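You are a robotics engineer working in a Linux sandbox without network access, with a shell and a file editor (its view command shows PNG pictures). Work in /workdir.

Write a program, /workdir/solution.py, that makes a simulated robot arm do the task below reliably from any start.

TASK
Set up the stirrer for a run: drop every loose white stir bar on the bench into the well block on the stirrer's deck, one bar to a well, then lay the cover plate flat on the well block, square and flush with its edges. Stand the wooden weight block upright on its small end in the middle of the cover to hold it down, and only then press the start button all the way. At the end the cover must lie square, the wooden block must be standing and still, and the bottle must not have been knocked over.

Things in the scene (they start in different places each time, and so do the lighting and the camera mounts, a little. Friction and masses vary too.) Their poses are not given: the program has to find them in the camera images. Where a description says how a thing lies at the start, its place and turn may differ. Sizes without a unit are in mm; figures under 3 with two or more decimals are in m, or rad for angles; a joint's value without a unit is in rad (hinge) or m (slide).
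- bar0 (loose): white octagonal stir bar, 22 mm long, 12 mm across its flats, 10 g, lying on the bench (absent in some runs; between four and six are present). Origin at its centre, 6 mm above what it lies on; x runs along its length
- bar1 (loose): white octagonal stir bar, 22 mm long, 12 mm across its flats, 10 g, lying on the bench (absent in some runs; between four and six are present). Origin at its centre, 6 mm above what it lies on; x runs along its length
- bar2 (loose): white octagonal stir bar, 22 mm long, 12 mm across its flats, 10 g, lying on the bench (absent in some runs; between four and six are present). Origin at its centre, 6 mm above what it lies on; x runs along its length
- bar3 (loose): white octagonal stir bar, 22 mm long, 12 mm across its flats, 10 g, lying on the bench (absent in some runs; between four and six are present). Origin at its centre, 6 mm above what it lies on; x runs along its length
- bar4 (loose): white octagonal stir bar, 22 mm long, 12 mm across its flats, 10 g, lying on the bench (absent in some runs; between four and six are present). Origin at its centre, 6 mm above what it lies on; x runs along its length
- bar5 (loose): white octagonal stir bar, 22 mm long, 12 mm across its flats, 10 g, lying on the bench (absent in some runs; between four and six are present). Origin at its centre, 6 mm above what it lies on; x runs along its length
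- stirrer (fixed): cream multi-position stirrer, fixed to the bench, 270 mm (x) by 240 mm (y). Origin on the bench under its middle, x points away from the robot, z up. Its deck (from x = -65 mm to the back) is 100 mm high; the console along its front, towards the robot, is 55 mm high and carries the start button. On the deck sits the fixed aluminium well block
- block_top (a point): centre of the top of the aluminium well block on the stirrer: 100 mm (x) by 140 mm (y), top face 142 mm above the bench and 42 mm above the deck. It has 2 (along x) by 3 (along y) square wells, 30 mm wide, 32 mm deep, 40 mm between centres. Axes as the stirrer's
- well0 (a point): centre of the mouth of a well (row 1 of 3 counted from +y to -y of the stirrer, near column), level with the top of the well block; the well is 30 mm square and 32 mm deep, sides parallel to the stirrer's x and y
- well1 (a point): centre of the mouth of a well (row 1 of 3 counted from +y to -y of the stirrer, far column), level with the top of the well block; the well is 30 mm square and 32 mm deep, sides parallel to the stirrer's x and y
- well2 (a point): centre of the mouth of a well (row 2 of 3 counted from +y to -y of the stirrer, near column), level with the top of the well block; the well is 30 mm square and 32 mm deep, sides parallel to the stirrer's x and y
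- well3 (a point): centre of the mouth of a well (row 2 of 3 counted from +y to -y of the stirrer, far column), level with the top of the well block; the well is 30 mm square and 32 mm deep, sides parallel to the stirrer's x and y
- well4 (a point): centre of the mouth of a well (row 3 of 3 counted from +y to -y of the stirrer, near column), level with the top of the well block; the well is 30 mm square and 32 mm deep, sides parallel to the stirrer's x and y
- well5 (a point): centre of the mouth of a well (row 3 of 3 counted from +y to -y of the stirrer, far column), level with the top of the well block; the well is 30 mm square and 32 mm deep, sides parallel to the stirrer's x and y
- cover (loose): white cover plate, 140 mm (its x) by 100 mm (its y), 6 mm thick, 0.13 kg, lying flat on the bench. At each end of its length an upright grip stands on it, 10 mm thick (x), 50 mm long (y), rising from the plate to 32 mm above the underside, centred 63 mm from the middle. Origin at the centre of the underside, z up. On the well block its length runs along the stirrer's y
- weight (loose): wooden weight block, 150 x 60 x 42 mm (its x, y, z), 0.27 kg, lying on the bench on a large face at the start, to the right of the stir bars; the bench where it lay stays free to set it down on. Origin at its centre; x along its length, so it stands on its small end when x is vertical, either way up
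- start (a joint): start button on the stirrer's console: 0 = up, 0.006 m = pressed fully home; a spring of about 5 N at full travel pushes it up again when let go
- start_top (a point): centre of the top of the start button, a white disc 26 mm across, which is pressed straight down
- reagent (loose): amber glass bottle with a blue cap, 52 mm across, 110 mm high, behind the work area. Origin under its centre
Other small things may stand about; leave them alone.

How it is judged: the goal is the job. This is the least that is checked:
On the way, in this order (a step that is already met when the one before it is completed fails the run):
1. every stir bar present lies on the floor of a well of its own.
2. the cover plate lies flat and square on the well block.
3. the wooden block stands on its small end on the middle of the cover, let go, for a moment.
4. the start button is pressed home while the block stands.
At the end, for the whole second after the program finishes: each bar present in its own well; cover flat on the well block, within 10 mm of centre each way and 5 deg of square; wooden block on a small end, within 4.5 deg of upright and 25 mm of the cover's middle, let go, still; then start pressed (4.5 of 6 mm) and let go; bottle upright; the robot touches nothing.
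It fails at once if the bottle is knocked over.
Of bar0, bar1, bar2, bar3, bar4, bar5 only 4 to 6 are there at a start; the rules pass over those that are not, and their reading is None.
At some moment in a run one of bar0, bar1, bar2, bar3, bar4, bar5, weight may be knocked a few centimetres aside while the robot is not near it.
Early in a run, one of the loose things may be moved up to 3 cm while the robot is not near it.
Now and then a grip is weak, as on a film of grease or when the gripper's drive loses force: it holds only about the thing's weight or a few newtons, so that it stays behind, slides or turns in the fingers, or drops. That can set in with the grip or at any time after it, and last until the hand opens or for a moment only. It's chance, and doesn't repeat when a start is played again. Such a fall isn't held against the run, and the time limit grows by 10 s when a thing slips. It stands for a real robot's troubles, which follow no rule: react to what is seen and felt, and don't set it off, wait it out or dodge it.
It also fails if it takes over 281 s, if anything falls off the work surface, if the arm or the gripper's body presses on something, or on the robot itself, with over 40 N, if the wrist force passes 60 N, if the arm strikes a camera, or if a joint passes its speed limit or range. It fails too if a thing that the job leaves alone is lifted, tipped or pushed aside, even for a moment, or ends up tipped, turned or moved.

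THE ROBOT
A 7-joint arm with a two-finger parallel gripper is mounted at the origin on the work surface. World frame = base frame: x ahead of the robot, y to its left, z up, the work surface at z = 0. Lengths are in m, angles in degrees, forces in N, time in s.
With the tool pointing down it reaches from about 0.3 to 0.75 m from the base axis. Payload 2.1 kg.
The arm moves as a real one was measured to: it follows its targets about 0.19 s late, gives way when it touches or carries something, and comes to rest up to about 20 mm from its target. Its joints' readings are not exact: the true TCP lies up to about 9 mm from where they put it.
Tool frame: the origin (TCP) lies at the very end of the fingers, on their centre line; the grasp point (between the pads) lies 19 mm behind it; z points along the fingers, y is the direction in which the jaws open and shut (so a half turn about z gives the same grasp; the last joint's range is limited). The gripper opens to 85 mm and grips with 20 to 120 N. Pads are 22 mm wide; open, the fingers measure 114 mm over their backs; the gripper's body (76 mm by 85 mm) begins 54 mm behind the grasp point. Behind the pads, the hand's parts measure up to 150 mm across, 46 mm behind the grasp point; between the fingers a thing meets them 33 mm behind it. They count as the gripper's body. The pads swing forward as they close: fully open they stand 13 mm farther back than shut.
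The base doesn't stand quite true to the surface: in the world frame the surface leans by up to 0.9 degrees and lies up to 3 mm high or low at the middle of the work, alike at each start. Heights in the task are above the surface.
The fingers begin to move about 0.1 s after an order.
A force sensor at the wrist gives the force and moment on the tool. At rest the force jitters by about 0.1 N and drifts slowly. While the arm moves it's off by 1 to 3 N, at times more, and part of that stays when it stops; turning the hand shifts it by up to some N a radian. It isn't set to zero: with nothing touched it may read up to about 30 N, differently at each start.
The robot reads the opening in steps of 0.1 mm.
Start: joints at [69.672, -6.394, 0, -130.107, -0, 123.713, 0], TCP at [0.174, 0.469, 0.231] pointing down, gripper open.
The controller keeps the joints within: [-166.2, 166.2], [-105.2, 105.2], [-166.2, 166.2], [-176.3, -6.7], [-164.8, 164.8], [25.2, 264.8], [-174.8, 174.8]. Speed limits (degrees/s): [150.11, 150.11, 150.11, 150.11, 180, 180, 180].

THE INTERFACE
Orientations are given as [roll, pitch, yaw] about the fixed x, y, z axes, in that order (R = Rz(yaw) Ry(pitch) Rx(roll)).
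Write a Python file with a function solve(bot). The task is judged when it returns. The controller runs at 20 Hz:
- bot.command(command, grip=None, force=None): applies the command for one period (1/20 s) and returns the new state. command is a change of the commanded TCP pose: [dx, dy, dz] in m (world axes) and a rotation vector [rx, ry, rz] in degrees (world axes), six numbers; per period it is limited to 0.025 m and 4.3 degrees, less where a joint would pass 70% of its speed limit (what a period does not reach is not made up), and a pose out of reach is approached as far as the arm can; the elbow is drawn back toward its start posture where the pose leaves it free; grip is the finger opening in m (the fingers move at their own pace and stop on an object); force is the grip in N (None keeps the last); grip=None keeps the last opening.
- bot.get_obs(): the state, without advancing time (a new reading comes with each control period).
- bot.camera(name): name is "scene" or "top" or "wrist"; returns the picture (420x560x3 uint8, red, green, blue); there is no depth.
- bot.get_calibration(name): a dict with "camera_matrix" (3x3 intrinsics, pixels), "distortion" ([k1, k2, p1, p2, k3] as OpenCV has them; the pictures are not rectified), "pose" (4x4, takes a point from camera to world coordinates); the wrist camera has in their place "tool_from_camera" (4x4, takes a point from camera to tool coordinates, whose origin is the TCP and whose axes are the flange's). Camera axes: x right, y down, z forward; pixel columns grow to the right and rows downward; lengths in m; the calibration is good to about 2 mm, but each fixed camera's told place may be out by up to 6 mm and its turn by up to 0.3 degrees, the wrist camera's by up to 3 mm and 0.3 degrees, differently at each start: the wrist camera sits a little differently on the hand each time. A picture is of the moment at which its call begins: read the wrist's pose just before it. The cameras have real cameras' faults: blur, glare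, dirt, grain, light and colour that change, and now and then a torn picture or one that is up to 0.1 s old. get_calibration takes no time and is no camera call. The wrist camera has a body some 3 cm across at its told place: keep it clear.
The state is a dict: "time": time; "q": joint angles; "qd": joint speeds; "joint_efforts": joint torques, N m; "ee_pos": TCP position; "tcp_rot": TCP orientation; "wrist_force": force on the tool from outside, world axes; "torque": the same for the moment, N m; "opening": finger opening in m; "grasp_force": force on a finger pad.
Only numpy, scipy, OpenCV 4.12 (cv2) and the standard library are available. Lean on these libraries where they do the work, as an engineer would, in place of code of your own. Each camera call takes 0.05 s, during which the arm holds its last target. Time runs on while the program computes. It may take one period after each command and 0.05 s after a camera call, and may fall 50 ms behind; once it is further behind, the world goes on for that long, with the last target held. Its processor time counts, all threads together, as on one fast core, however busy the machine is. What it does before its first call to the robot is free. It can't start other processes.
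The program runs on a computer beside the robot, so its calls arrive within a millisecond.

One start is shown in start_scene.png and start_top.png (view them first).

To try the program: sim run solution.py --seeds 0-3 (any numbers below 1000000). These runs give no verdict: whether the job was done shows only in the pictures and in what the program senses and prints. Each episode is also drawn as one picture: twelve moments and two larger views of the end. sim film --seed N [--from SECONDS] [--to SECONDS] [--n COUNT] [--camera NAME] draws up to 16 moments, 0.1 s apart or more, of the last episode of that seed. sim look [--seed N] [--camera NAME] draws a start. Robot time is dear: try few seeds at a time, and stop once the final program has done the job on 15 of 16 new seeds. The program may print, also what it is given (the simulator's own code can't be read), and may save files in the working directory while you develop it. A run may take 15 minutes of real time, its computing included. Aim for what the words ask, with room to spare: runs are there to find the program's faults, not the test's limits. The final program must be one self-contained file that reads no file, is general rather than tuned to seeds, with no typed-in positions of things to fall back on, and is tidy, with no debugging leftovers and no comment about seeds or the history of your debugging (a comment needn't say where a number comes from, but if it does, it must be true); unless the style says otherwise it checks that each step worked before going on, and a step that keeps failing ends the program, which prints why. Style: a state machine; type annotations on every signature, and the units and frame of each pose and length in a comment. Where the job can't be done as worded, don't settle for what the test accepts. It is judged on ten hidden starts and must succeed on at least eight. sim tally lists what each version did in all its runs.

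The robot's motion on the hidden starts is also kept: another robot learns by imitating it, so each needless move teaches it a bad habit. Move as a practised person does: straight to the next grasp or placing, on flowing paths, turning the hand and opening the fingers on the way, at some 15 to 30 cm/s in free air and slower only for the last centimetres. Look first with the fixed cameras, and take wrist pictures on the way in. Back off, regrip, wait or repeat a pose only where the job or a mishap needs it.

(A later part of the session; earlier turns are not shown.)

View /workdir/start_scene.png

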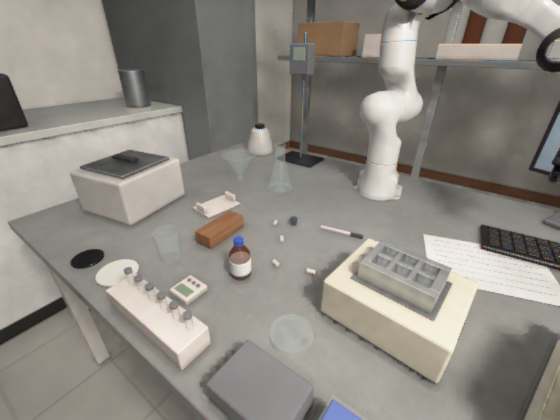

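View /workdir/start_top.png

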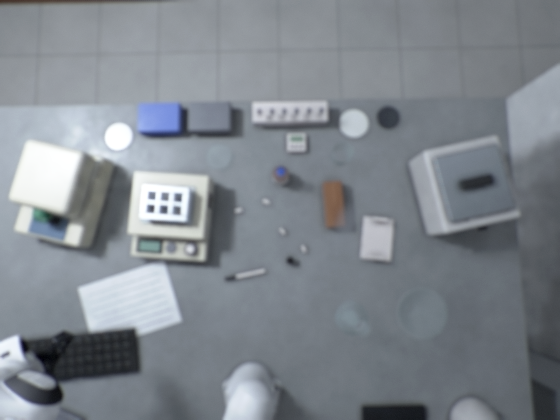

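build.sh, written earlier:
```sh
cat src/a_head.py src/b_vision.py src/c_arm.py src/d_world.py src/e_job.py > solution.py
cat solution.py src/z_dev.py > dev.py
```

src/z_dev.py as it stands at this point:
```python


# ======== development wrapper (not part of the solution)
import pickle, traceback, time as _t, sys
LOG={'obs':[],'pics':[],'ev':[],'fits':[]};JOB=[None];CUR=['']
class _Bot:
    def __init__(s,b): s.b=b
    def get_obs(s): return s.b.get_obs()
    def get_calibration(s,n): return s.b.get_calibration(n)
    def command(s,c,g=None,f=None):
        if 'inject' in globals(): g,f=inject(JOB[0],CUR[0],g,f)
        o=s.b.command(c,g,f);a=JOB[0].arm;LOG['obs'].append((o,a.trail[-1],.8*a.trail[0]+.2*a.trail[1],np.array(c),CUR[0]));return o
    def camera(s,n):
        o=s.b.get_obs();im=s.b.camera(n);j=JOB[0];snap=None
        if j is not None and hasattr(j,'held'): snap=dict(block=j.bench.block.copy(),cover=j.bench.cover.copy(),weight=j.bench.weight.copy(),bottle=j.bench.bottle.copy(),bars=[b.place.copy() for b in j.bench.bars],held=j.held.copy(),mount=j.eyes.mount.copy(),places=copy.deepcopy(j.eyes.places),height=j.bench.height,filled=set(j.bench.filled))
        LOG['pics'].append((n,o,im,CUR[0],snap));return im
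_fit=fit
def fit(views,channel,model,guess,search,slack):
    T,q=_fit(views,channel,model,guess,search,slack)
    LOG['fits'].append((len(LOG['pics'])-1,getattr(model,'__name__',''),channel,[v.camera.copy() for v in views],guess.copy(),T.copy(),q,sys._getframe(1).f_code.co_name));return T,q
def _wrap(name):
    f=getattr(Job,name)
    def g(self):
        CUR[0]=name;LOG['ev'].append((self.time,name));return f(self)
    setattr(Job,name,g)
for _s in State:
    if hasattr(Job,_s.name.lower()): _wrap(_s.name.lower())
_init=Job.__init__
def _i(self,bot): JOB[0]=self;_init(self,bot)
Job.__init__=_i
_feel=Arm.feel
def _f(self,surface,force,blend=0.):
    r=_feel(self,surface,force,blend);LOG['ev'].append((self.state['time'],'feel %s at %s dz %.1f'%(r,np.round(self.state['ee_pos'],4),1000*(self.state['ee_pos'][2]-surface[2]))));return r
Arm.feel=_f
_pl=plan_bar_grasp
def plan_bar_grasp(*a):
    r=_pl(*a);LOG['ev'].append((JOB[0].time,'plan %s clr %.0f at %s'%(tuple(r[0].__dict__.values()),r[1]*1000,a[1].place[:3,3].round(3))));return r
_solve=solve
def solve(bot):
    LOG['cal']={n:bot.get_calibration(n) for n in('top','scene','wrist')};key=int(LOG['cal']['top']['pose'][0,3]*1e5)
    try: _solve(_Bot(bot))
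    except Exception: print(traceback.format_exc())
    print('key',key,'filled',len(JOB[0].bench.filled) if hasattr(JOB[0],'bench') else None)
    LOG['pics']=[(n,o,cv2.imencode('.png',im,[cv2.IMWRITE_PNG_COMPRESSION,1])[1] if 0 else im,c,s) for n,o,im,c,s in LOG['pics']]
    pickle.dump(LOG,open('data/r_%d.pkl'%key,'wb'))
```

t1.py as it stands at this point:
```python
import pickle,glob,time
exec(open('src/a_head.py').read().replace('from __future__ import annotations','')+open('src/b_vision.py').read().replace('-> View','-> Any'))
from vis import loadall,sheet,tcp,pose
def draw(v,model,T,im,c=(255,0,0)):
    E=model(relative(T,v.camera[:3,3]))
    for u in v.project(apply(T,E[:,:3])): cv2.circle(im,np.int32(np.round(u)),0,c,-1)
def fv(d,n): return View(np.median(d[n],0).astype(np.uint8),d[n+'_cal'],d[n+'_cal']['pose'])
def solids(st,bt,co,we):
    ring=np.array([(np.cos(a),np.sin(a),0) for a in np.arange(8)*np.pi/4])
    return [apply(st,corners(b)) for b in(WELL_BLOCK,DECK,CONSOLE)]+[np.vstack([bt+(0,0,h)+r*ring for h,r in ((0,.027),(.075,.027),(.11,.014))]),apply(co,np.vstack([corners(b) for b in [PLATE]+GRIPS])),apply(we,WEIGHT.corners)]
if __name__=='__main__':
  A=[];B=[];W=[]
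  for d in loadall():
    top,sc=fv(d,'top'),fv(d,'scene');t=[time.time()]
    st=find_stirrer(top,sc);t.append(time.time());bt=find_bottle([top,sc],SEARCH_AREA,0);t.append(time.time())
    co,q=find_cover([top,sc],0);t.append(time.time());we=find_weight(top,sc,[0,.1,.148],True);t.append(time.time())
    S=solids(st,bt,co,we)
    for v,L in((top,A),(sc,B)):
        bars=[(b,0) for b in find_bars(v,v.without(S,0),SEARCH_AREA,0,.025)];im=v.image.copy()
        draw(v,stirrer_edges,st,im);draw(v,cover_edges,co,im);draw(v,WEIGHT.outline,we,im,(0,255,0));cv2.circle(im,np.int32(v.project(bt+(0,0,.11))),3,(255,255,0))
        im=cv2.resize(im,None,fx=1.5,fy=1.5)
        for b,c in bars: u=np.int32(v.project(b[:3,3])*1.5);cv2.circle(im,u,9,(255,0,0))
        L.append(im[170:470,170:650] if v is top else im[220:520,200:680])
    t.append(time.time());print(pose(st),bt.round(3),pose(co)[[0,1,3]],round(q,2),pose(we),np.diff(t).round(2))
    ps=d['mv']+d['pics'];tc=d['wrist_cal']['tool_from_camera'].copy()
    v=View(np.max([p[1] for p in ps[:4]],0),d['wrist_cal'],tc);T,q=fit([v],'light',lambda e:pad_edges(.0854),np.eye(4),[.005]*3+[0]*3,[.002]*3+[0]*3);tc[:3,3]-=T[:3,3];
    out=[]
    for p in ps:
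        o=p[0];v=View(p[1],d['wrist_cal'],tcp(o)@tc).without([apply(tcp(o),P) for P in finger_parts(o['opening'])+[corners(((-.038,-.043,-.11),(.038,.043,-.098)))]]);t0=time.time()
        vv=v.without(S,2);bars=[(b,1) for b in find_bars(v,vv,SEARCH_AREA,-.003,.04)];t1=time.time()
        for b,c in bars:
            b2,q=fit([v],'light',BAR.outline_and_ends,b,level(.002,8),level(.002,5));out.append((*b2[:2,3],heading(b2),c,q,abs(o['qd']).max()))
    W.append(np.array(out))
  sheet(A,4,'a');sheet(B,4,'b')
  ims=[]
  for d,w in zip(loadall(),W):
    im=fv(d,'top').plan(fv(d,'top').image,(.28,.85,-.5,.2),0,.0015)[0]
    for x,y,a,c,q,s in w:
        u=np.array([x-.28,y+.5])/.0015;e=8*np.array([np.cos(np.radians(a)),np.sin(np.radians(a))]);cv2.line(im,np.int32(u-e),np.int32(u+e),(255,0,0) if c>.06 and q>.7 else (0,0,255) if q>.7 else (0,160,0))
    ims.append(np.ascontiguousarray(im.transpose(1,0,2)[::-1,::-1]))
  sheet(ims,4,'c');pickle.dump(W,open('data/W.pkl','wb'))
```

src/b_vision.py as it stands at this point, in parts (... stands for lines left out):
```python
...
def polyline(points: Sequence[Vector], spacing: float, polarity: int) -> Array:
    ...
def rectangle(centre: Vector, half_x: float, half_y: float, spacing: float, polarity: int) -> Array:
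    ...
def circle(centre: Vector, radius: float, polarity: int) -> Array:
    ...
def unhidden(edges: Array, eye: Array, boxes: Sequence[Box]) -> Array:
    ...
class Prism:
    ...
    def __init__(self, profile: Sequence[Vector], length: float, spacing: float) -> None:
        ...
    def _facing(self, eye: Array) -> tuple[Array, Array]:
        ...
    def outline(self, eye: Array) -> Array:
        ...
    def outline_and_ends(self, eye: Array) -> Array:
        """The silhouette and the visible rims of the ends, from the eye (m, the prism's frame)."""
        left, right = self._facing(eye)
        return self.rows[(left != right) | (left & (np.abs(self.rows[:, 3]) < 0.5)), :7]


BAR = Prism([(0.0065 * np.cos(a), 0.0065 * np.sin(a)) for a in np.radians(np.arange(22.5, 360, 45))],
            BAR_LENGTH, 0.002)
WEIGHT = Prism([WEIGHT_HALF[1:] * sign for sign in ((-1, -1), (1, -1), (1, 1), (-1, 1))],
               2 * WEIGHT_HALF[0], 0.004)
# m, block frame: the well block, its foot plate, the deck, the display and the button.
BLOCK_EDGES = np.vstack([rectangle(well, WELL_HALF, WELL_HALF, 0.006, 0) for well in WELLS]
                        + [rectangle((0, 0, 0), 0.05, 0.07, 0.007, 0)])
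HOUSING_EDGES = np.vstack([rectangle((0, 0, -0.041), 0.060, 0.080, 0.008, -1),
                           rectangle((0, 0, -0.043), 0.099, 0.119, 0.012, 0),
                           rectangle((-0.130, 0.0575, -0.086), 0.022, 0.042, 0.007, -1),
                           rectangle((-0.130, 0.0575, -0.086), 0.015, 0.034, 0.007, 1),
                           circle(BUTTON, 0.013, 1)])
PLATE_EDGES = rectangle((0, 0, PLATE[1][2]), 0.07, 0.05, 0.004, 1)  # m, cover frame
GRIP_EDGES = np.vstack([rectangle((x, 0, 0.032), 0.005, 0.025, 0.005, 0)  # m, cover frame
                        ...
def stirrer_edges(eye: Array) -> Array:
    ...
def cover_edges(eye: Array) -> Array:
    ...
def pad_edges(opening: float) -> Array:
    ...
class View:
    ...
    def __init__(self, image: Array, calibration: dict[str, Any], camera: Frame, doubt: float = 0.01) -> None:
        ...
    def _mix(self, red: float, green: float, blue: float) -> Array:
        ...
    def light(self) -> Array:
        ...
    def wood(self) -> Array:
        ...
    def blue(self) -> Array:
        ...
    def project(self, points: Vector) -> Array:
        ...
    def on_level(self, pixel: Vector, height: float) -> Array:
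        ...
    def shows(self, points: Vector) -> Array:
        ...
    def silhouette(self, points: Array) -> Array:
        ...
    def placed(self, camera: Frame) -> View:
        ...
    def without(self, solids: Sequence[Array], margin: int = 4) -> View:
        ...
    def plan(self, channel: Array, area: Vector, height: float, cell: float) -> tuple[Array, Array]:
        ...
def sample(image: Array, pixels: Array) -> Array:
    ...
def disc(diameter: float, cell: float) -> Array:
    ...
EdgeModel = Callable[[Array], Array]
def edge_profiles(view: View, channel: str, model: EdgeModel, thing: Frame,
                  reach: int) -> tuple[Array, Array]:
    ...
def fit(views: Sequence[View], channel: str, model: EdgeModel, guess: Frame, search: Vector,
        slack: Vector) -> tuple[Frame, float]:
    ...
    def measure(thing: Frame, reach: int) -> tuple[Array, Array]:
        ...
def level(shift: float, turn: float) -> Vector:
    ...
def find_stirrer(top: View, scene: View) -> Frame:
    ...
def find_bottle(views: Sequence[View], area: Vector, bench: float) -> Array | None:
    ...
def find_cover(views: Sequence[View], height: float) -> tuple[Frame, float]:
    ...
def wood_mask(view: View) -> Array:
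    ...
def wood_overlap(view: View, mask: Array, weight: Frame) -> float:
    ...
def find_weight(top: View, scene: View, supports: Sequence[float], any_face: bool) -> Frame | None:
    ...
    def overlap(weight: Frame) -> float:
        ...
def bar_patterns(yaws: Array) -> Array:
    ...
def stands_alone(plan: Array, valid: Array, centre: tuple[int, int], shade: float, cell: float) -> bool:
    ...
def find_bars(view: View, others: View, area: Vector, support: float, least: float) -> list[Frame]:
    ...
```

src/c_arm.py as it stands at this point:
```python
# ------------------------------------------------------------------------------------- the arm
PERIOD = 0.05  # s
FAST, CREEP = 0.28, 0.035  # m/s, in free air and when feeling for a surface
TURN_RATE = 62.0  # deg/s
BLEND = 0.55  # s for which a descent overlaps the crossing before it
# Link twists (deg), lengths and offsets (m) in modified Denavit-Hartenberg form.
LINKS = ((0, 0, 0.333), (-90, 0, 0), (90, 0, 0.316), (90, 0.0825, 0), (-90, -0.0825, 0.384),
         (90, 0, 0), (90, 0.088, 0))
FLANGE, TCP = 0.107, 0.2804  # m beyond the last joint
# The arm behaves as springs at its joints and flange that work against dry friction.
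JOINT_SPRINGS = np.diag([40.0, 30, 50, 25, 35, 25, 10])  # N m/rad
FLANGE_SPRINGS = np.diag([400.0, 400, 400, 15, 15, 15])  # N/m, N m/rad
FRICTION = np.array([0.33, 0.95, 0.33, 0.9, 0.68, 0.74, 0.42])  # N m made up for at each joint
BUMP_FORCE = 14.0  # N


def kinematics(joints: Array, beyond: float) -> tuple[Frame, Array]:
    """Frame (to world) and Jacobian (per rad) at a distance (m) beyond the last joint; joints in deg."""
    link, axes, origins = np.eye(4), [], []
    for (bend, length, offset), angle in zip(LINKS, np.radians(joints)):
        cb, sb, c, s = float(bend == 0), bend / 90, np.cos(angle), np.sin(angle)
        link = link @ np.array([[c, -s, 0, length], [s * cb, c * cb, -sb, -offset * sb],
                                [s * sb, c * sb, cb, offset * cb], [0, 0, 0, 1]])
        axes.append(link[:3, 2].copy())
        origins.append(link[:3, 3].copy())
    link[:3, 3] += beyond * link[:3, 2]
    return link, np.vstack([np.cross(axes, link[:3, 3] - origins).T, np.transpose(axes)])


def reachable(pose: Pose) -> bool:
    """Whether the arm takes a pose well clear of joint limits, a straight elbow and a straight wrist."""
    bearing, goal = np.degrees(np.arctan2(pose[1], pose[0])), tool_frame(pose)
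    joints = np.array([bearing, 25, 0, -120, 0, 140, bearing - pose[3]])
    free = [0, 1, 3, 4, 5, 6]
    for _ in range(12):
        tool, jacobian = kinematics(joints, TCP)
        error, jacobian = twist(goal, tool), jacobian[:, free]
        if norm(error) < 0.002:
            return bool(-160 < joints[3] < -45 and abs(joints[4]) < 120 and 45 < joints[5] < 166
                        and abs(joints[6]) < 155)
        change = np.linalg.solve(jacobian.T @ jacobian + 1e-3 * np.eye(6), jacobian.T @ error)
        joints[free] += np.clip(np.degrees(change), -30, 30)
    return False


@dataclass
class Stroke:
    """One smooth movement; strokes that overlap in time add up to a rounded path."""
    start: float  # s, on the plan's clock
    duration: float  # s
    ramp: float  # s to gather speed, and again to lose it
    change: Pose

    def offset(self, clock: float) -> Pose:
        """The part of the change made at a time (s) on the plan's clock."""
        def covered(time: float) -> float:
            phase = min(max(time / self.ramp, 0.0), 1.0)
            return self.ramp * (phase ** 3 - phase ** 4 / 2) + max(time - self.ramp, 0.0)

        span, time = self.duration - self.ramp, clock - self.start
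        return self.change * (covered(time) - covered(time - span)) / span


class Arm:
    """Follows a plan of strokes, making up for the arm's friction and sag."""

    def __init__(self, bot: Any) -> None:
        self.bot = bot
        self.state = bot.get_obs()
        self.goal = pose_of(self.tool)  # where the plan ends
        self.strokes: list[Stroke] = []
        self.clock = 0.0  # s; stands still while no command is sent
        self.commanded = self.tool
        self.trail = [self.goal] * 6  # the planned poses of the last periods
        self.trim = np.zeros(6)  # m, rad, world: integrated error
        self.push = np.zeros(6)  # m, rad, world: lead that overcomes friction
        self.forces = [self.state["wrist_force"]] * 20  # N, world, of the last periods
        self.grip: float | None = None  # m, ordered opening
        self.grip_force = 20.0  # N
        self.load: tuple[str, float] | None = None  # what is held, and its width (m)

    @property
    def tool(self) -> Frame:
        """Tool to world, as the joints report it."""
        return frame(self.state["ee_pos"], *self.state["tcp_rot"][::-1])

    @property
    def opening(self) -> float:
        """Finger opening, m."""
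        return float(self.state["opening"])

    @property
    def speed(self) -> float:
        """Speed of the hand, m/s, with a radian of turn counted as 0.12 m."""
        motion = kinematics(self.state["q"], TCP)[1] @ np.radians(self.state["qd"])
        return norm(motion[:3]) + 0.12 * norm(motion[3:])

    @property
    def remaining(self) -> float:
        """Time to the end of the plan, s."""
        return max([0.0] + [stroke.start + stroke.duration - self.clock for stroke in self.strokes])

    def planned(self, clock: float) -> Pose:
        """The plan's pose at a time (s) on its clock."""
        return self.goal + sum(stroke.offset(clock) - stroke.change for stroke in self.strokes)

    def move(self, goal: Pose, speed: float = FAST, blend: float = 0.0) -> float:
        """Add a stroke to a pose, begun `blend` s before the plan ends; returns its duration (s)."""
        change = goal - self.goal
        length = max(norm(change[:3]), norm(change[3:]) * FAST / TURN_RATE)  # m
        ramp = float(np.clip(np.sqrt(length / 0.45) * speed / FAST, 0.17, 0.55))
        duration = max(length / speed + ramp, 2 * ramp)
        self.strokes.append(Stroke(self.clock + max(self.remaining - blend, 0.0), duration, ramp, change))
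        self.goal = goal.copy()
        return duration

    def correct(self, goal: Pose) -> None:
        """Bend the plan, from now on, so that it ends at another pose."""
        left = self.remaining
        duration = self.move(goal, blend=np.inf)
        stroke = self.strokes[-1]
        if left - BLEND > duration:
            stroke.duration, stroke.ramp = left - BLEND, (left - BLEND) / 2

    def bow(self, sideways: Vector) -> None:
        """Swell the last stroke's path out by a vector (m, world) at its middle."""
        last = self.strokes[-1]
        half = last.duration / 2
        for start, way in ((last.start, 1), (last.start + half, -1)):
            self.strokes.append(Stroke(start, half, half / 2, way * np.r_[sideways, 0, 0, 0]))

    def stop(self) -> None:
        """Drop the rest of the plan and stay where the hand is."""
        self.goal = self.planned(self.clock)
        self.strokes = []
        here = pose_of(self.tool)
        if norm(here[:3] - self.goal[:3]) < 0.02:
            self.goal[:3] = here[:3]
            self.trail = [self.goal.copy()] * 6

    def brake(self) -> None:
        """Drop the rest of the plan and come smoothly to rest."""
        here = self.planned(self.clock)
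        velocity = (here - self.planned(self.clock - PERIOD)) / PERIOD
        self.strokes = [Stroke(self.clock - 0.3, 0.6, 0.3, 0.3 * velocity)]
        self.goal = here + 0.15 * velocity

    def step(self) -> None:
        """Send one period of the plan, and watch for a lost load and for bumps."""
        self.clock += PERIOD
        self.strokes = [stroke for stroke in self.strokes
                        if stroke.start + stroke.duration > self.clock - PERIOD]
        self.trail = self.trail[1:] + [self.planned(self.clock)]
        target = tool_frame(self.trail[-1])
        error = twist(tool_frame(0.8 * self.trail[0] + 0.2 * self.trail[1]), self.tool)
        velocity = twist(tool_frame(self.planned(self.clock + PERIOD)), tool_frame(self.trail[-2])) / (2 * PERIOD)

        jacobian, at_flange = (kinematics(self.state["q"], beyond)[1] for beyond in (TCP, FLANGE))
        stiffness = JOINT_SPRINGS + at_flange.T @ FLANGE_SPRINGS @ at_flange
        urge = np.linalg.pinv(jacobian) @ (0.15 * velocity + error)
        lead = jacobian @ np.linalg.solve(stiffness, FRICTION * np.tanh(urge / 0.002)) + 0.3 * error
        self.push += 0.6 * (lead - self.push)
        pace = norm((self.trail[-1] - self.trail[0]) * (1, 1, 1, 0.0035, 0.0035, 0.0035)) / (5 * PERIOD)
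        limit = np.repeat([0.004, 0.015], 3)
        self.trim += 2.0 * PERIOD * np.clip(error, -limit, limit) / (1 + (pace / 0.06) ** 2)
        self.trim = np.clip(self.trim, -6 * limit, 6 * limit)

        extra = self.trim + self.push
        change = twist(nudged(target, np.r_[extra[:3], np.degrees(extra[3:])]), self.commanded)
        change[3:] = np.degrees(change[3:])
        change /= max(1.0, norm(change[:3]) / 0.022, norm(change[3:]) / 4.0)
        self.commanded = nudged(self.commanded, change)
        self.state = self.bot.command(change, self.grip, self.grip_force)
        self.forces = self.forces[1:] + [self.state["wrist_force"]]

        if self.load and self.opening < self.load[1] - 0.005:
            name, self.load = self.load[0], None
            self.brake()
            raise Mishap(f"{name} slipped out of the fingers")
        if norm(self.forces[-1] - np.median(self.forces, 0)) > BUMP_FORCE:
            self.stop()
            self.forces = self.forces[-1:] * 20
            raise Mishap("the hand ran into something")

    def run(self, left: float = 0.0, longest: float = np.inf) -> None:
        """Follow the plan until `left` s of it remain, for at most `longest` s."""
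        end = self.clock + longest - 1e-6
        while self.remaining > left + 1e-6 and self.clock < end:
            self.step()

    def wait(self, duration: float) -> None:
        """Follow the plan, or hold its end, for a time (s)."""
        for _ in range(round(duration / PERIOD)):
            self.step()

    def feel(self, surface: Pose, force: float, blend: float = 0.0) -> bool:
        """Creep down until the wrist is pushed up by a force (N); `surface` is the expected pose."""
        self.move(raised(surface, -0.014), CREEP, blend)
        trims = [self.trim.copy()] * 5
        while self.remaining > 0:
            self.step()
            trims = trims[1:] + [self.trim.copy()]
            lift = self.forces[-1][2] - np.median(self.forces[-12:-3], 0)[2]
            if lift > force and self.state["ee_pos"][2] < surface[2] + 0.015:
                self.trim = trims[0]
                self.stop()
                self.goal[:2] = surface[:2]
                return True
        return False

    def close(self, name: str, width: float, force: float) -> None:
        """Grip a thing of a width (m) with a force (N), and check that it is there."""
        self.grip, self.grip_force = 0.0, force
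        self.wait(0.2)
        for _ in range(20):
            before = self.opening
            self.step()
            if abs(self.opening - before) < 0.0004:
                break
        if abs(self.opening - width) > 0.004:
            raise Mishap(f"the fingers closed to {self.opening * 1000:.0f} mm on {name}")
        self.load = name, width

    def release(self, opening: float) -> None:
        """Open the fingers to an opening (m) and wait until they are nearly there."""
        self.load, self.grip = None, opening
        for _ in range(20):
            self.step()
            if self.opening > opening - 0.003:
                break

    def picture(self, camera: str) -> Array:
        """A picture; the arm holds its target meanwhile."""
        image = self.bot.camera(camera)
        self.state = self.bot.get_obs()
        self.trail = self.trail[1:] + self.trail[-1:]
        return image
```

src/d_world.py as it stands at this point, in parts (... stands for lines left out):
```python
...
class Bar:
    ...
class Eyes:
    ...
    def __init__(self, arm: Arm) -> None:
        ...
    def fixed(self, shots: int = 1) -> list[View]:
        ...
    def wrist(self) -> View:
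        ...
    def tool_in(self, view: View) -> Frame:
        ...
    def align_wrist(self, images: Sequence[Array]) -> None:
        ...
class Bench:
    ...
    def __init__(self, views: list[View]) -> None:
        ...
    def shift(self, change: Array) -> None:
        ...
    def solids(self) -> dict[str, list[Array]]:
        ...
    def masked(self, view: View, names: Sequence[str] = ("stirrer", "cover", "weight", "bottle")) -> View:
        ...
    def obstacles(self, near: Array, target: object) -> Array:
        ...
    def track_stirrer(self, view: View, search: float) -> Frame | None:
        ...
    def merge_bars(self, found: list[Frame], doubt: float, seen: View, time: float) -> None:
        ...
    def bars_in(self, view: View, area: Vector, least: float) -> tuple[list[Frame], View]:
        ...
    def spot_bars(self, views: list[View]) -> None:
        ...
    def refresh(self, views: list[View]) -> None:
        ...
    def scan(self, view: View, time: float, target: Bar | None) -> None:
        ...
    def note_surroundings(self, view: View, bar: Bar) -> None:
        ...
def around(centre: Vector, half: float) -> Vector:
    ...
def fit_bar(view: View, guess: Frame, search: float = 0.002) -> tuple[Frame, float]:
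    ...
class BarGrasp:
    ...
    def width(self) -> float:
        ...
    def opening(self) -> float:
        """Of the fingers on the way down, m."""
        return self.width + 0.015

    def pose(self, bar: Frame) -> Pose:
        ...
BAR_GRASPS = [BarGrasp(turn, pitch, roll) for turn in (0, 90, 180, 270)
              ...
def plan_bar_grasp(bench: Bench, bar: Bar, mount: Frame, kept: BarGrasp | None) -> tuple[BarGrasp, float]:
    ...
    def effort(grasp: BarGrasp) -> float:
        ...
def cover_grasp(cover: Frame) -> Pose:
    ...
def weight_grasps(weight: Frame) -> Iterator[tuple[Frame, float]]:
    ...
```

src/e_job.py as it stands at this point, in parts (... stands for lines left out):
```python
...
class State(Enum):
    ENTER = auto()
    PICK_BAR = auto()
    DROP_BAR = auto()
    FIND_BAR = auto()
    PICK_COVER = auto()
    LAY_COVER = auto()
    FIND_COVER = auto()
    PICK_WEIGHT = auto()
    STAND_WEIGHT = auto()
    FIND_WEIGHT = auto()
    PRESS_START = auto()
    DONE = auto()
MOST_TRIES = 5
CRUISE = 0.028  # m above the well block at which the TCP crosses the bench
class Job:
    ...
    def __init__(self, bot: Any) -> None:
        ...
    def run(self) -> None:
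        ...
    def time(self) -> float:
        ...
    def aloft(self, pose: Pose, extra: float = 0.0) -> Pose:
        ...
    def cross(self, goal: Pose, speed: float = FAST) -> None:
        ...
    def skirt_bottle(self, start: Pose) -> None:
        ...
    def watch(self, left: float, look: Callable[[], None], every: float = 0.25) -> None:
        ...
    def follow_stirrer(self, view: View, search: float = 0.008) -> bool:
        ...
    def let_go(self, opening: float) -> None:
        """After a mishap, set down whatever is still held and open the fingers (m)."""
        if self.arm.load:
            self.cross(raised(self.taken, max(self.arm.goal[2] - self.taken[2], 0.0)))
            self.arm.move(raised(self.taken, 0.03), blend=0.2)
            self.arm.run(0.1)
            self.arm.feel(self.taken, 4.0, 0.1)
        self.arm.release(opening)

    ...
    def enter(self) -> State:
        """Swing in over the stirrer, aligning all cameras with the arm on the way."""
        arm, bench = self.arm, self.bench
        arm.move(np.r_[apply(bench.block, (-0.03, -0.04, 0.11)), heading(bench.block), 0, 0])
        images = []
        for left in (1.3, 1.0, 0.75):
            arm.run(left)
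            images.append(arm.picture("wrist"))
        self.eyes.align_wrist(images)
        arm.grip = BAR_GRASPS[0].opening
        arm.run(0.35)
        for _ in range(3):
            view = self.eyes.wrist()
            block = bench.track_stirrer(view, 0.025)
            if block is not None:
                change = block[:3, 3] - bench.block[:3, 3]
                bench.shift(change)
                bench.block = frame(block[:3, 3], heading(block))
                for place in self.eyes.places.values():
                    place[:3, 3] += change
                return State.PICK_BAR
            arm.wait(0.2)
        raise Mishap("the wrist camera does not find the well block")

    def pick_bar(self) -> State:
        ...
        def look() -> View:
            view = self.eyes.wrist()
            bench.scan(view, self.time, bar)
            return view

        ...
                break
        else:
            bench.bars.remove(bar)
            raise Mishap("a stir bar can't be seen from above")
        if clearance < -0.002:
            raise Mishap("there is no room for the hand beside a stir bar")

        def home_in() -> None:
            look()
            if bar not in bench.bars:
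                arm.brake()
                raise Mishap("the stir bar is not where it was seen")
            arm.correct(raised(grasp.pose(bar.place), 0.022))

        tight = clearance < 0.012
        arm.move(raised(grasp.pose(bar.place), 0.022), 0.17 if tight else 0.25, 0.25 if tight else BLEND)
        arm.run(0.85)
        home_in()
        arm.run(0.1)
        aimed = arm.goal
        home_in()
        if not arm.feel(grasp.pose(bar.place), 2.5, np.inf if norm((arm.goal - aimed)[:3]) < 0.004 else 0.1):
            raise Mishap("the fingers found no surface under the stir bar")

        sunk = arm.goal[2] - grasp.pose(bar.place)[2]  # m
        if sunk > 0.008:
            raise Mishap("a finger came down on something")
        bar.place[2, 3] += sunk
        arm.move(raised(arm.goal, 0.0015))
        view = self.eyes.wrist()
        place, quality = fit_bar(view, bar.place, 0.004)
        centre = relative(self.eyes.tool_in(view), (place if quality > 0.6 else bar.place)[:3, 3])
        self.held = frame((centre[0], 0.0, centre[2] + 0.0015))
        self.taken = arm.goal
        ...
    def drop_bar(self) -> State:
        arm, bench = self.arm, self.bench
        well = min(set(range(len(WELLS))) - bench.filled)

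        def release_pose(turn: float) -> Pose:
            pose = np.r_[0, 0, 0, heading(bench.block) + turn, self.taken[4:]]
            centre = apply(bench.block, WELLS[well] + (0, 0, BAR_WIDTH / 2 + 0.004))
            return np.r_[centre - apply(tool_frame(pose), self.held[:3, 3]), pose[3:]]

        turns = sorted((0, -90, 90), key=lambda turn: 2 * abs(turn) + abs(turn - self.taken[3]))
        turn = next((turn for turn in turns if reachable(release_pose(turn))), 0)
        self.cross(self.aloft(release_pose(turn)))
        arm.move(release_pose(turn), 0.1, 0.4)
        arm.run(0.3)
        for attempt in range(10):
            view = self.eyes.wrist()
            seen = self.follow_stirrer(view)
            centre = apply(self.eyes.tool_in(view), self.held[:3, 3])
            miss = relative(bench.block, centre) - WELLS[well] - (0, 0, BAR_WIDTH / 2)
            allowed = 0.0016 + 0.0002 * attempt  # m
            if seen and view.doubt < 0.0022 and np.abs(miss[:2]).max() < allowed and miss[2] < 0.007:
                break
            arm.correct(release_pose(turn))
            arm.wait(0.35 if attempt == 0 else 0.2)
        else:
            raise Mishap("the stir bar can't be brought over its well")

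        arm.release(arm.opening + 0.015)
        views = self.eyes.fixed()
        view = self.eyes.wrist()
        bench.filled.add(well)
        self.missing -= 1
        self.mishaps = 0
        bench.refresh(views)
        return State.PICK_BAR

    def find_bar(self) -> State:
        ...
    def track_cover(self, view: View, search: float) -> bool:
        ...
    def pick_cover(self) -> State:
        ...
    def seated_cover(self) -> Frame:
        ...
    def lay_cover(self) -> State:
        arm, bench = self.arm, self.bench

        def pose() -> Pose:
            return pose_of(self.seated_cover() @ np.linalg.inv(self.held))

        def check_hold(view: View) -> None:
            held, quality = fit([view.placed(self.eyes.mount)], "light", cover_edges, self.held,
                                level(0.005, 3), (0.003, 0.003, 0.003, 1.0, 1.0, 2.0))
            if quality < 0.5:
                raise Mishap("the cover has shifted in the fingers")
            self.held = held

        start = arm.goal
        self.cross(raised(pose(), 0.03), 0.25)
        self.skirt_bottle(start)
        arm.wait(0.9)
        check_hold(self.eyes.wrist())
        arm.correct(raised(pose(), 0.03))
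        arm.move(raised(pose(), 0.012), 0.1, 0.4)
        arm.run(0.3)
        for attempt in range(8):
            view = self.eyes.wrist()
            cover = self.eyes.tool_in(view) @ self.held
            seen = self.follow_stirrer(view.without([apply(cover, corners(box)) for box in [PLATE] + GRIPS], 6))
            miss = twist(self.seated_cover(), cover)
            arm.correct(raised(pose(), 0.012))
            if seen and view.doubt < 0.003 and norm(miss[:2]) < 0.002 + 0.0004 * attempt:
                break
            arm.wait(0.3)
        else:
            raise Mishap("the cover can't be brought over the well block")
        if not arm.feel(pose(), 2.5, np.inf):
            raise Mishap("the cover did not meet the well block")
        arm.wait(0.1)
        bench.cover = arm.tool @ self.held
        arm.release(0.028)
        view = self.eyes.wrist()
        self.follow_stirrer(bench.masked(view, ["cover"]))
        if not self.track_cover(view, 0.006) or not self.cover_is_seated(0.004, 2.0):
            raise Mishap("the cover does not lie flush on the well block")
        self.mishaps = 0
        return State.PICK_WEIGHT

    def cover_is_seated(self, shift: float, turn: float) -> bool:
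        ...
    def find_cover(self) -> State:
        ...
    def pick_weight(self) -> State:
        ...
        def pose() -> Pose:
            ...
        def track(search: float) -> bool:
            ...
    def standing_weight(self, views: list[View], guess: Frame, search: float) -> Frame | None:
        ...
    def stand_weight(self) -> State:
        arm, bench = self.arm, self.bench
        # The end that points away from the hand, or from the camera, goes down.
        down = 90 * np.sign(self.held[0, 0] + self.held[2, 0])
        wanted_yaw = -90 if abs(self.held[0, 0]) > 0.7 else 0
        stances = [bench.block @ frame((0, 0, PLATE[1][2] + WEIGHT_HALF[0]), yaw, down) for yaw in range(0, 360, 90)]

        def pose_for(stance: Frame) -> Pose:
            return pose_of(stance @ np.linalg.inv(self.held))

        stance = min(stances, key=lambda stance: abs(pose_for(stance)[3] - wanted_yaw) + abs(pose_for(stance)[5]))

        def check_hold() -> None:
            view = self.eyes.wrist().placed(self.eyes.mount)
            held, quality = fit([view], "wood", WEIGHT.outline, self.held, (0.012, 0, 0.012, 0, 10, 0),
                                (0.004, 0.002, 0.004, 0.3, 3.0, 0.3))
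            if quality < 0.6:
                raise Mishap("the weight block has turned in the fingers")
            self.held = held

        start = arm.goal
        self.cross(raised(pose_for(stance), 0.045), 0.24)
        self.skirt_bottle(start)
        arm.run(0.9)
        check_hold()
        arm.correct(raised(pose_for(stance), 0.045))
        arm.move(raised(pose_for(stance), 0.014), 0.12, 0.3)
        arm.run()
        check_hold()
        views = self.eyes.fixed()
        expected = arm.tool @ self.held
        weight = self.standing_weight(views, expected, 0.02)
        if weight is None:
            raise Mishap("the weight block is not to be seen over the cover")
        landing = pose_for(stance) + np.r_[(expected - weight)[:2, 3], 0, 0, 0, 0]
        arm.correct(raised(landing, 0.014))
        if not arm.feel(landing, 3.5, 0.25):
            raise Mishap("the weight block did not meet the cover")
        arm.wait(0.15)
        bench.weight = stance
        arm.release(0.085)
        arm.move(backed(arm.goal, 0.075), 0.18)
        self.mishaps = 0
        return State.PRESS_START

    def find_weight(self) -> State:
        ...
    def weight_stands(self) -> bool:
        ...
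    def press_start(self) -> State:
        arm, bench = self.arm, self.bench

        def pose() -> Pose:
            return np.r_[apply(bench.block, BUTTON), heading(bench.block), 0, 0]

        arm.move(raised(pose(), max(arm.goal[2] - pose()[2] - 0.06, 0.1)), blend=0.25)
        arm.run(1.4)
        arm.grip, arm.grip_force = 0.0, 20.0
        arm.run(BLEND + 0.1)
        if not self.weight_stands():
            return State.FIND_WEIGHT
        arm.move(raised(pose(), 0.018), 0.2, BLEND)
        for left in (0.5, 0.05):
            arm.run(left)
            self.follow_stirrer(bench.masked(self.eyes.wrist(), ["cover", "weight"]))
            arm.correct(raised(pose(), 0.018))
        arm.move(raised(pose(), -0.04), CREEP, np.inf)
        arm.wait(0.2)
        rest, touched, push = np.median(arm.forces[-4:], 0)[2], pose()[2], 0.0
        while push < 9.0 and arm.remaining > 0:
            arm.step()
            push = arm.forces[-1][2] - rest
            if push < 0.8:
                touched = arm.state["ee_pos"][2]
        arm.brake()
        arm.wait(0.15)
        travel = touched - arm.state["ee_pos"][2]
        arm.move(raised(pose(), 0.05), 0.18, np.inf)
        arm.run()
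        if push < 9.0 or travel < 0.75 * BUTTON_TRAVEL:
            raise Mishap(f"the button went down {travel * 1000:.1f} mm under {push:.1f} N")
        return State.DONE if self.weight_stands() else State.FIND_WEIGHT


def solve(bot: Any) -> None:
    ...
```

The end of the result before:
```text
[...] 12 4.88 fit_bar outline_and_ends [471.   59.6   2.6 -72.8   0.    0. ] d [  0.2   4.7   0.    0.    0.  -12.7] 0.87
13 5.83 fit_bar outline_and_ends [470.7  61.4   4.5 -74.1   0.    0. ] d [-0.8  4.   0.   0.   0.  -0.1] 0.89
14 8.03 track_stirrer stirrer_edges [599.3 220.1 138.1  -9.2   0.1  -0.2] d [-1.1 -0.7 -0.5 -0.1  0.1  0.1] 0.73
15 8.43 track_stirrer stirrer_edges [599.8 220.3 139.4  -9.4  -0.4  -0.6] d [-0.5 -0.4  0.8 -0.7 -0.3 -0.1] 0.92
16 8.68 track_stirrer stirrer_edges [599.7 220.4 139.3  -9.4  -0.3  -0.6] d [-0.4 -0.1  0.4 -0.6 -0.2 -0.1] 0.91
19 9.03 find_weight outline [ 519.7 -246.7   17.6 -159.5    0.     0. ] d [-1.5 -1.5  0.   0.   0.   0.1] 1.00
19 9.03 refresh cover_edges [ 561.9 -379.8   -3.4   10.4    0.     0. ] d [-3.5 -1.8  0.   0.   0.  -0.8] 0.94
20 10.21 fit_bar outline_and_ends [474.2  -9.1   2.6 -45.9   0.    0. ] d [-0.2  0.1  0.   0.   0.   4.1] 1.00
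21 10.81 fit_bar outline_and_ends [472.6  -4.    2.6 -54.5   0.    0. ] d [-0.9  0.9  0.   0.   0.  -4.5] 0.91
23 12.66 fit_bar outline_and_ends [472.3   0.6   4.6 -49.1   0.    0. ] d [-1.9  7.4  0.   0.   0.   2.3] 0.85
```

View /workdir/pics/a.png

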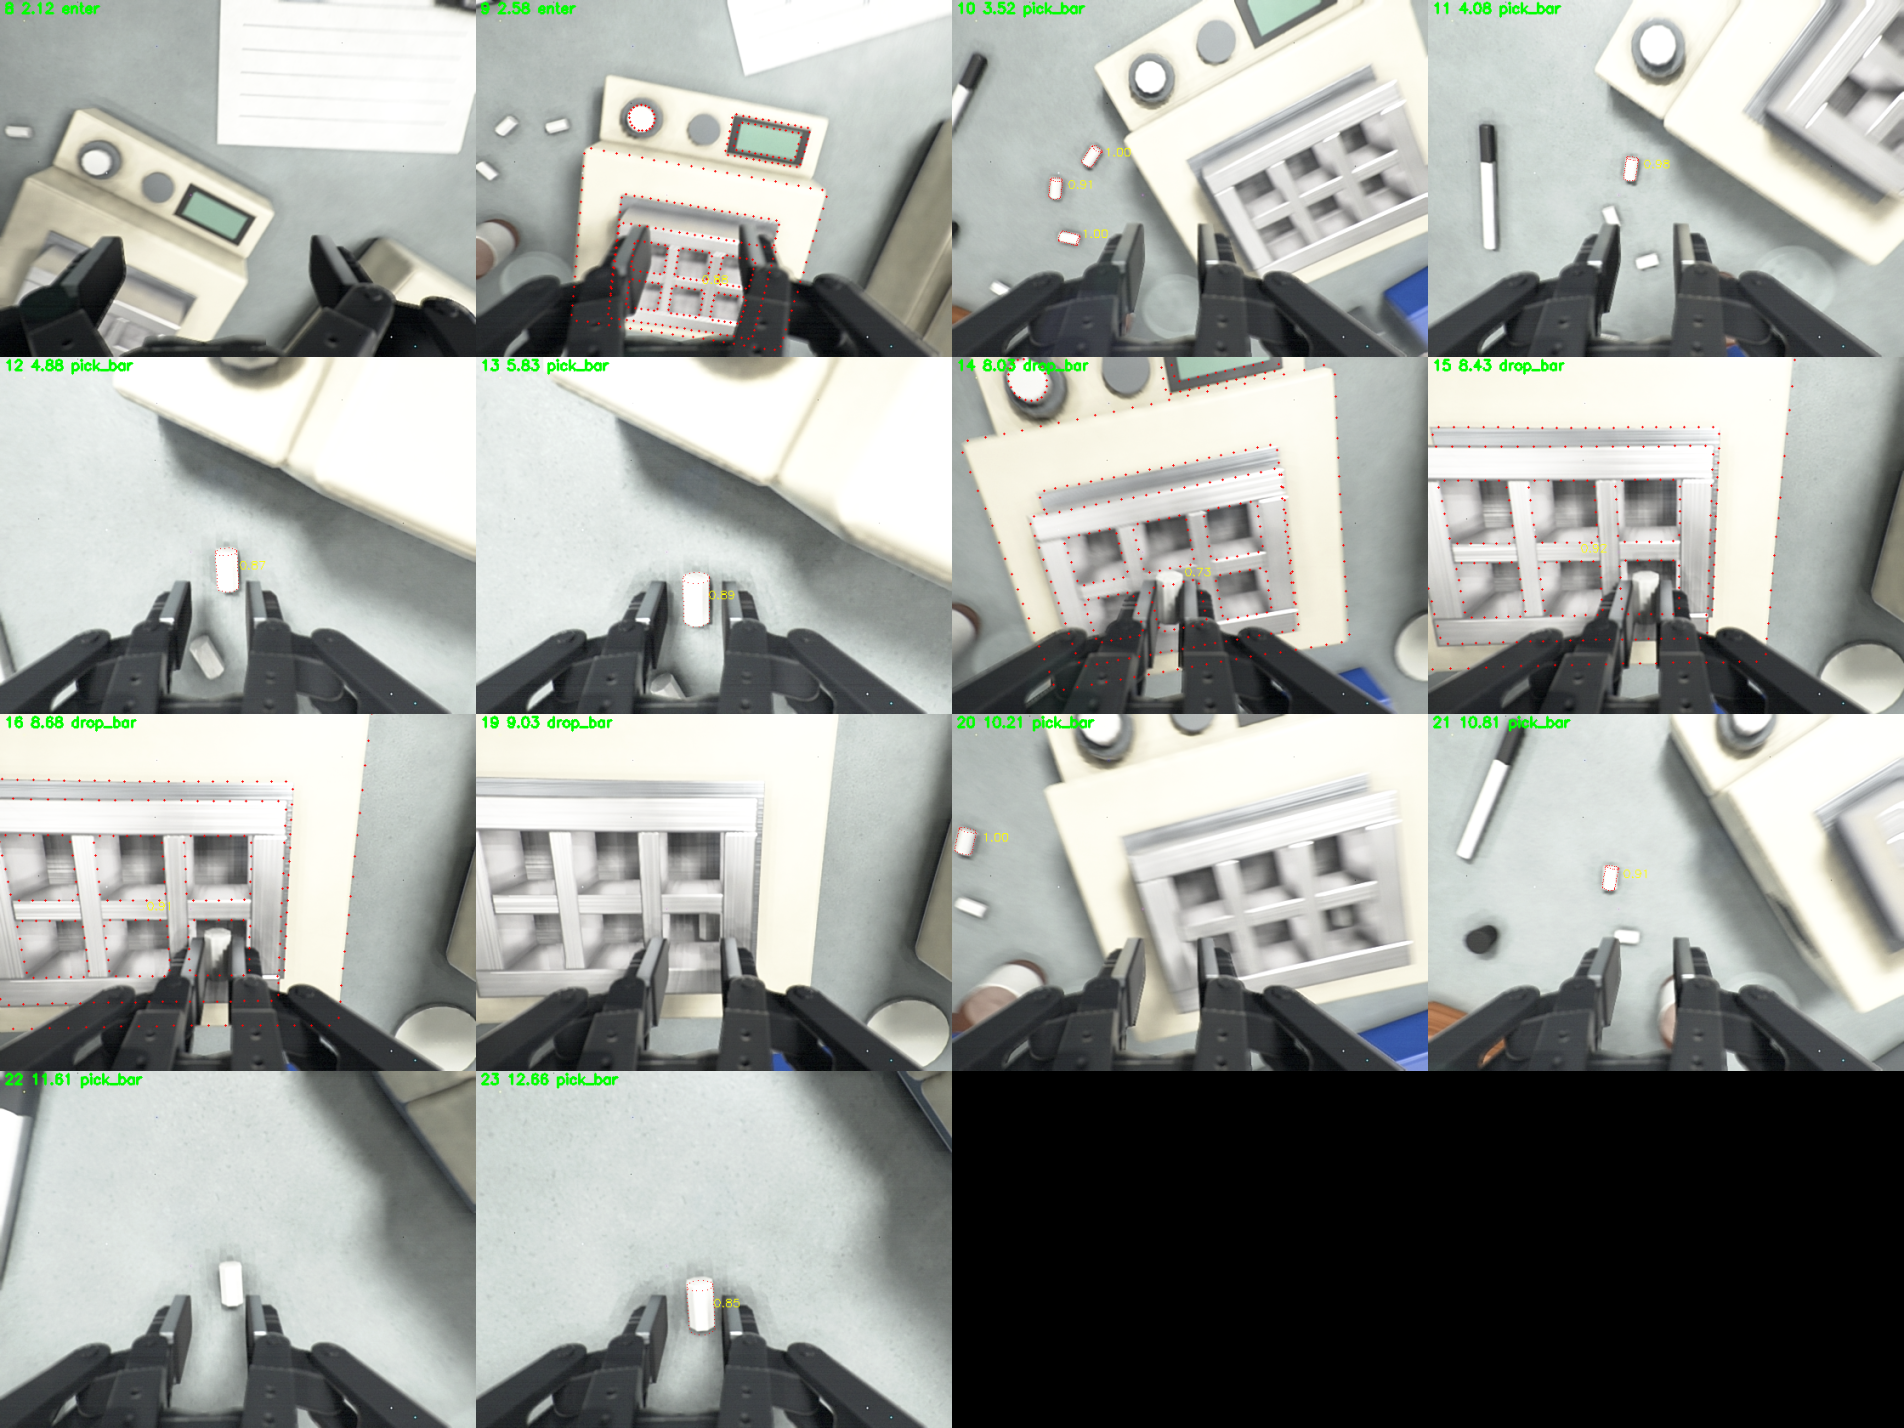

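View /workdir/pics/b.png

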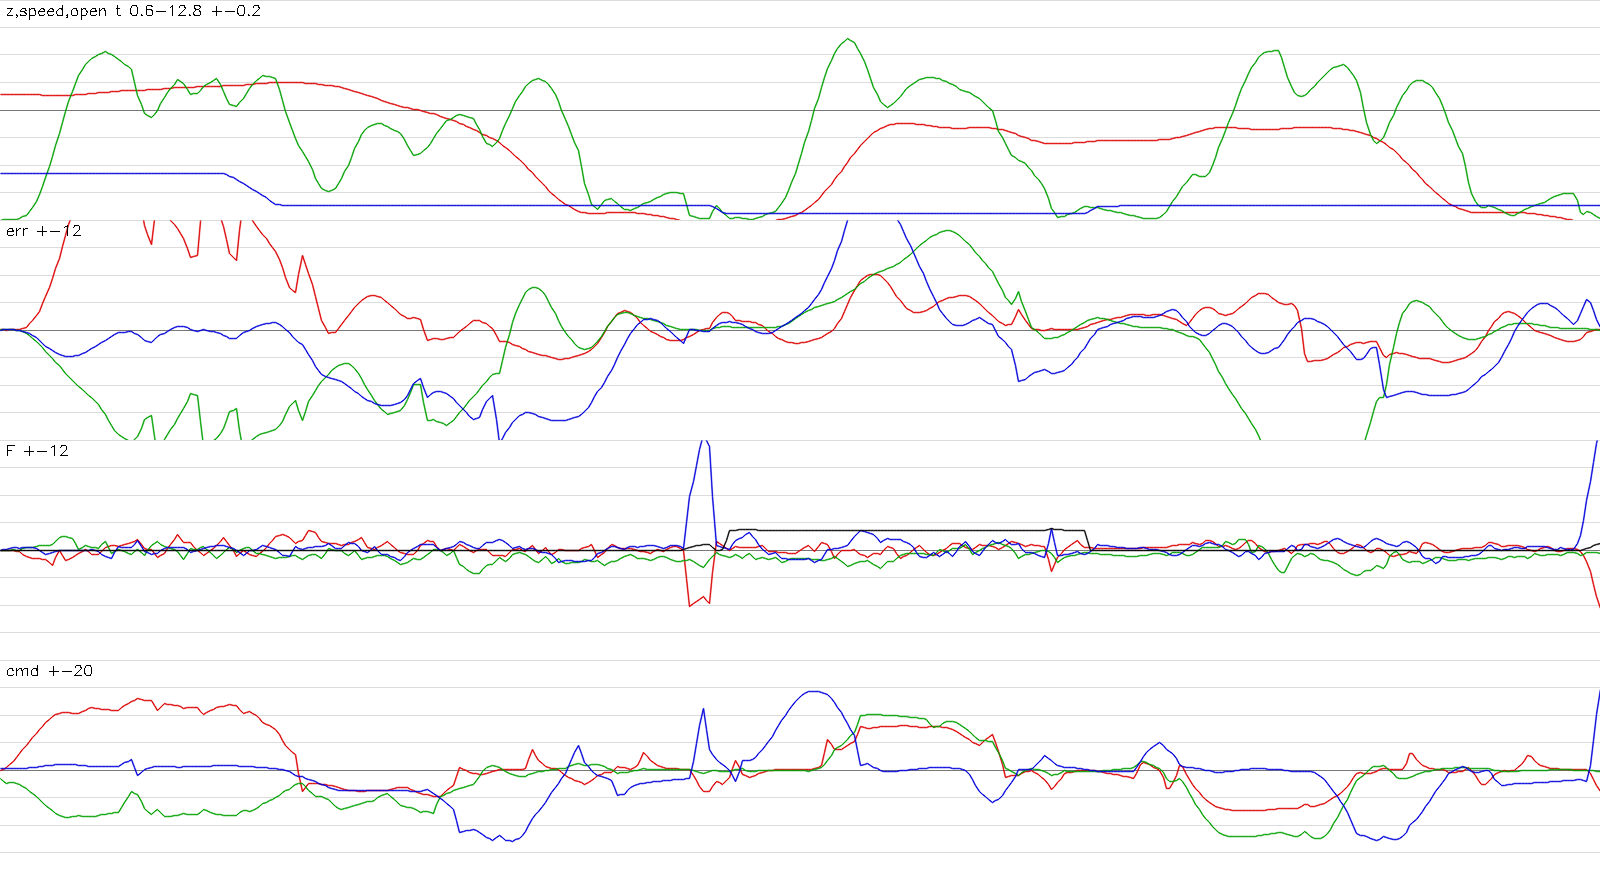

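```bash
cd /workdir; cat > ed.py <<'E'
def sub(f,*pairs):
    s=open('src/'+f).read()
    for a,b in zip(pairs[::2],pairs[1::2]):
        assert s.count(a)==1,(s.count(a),a);s=s.replace(a,b)
    open('src/'+f,'w').write(s)
def cut(f,a,b,new):
    s=open('src/'+f).read();i=s.index(a);j=s.index(b,i) if b else len(s);open('src/'+f,'w').write(s[:i]+new+s[j:])
E
python3 - <<'E'
from ed import *
sub('z_dev.py','.8*a.trail[0]+.2*a.trail[1]','.8*a.trail[1]+.2*a.trail[2]')
sub('b_vision.py','''        return self.rows[(left != right) | (left & (np.abs(self.rows[:, 3]) < 0.5)), :7]''','''        rims = self.rows[left & right & (np.abs(self.rows[:, 3]) < 0.5), :7]
        return np.vstack([self.outline(eye), rims])''','BAR_LENGTH, 0.002)','BAR_LENGTH, 0.0014)')
sub('c_arm.py','FAST, CREEP = 0.28, 0.035  # m/s, in free air and when feeling for a surface','FAST, SLOW, CREEP = 0.28, 0.07, 0.022  # m/s: in free air, close to things, feeling for a surface',
'''                self.trim = trims[0]
                self.stop()
                self.goal[:2] = surface[:2]
''','''                self.trim, self.push = trims[0], np.zeros(6)
                self.stop()
                self.goal[:2] = surface[:2]
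                self.goal[2] += ease
                self.step()
''','''force: float, blend: float = 0.0) -> bool:
        """Creep down until the wrist is pushed up by a force (N); `surface` is the expected pose."""''','''force: float, ease: float = 0.0) -> bool:
        """Creep down until the wrist is pushed up by a force (N), then ease off by a height (m).

        `surface` is the pose at which the touch is expected.
        """''','CREEP, blend)','CREEP, 0.17)','BUMP_FORCE = 14.0','BUMP_FORCE = 18.0')
sub('z_dev.py','blend=0.','ease=0.','force,blend)','force,ease)')
sub('d_world.py','self.width + 0.015','self.width + 0.017')
cut('e_job.py','        def home_in() -> None:','        view = self.eyes.wrist()\n        place, quality','''        def home_in() -> None:
            look()
            if bar not in bench.bars:
                arm.brake()
                raise Mishap("the stir bar is not where it was seen")
            arm.correct(np.r_[grasp.pose(bar.place)[:2], arm.goal[2], grasp.pose(bar.place)[3:]])

        tight = clearance < 0.012
        arm.move(raised(grasp.pose(bar.place), 0.035), 0.17 if tight else 0.25, 0.25 if tight else BLEND)
        arm.run(0.7)
        home_in()
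        arm.move(raised(grasp.pose(bar.place), 0.006), SLOW, 0.25)
        arm.run(0.25)
        home_in()
        if not arm.feel(grasp.pose(bar.place), 2.0, 0.0015):
            raise Mishap("the fingers found no surface under the stir bar")

        sunk = arm.goal[2] - 0.0015 - grasp.pose(bar.place)[2]  # m
        if sunk > 0.008:
            raise Mishap("a finger came down on something")
        bar.place[2, 3] += sunk
''')
sub('e_job.py','arm.feel(self.taken, 4.0, 0.1)','arm.feel(self.taken, 4.0)','arm.feel(pose(), 2.5, np.inf)','arm.feel(pose(), 2.0)','arm.feel(landing, 3.5, 0.25)','arm.feel(landing, 3.0)',
'''        arm.move(release_pose(turn), 0.1, 0.4)
        arm.run(0.3)''','''        arm.move(raised(release_pose(turn), 0.004), 0.1, 0.4)
        arm.run(0.15)''','arm.move(raised(pose(), -0.04), CREEP, np.inf)','arm.move(raised(pose(), -0.04), 0.03, np.inf)')
sub('e_job.py','''        arm.release(arm.opening + 0.015)
        views = self.eyes.fixed()
''','''        arm.release(arm.opening + 0.017)
        views = self.eyes.fixed()
''')
E
sh build.sh; sim run dev.py --seeds 0-3
```

```text
seed 0: ran (14.16 s, 0.31 s of it while the program computed)
  peaks (forces smoothed over 0.04 s; joint_speed as a share of its limit): {'wrist_N': 16.23, 'joint_speed': 0.32}
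  printed:
    12.9 s, PICK_BAR: the hand ran into something
    Stopped: todo
    key 41726 filled 1
seed 1: ran (51.72 s, 0.57 s of it while the program computed)
  peaks (forces smoothed over 0.04 s; joint_speed as a share of its limit): {'wrist_N': 14.74, 'joint_speed': 0.71}
  printed:
    50.4 s, LAY_COVER: the cover slipped out of the fingers
    Stopped: todo
    key 39959 filled 5
seed 2: stopped at 57.45 s: the program stopped with an error, or used up its computing time (57.45 s, 0.65 s of it while the program computed)
  peaks (forces smoothed over 0.04 s; joint_speed as a share of its limit): {'wrist_N': 18.61, 'joint_speed': 0.46}
  printed:
    Traceback (most recent call last):
      File "/workdir/dev.py", line 1697, in solve
        pickle.dump(LOG,open('data/r_%d.pkl'%key,'wb'))
        ~~~~~~~~~~~^^^^^^^^^^^^^^^^^^^^^^^^^^^^^^^^^^^^
    OSError: [Errno 27] File too large
    57.5 s, LAY_COVER: the cover slipped out of the fingers
    Stopped: todo
    key 41098 filled 5
seed 3: ran (6.87 s, 0.23 s of it while the program computed)
  peaks (forces smoothed over 0.04 s; joint_speed as a share of its limit): {'wrist_N': 12.78, 'joint_speed': 0.27}
  printed:
    5.6 s, PICK_BAR: the hand ran into something
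    Stopped: todo
    key 42401 filled 0
seed 0 drawn, picture: /workdir/pics/film_35_0.png
seed 1 drawn, picture: /workdir/pics/film_35_1.png
seed 2 drawn, picture: /workdir/pics/film_35_2.png
seed 3 drawn, picture: /workdir/pics/film_35_3.png
4 run
```

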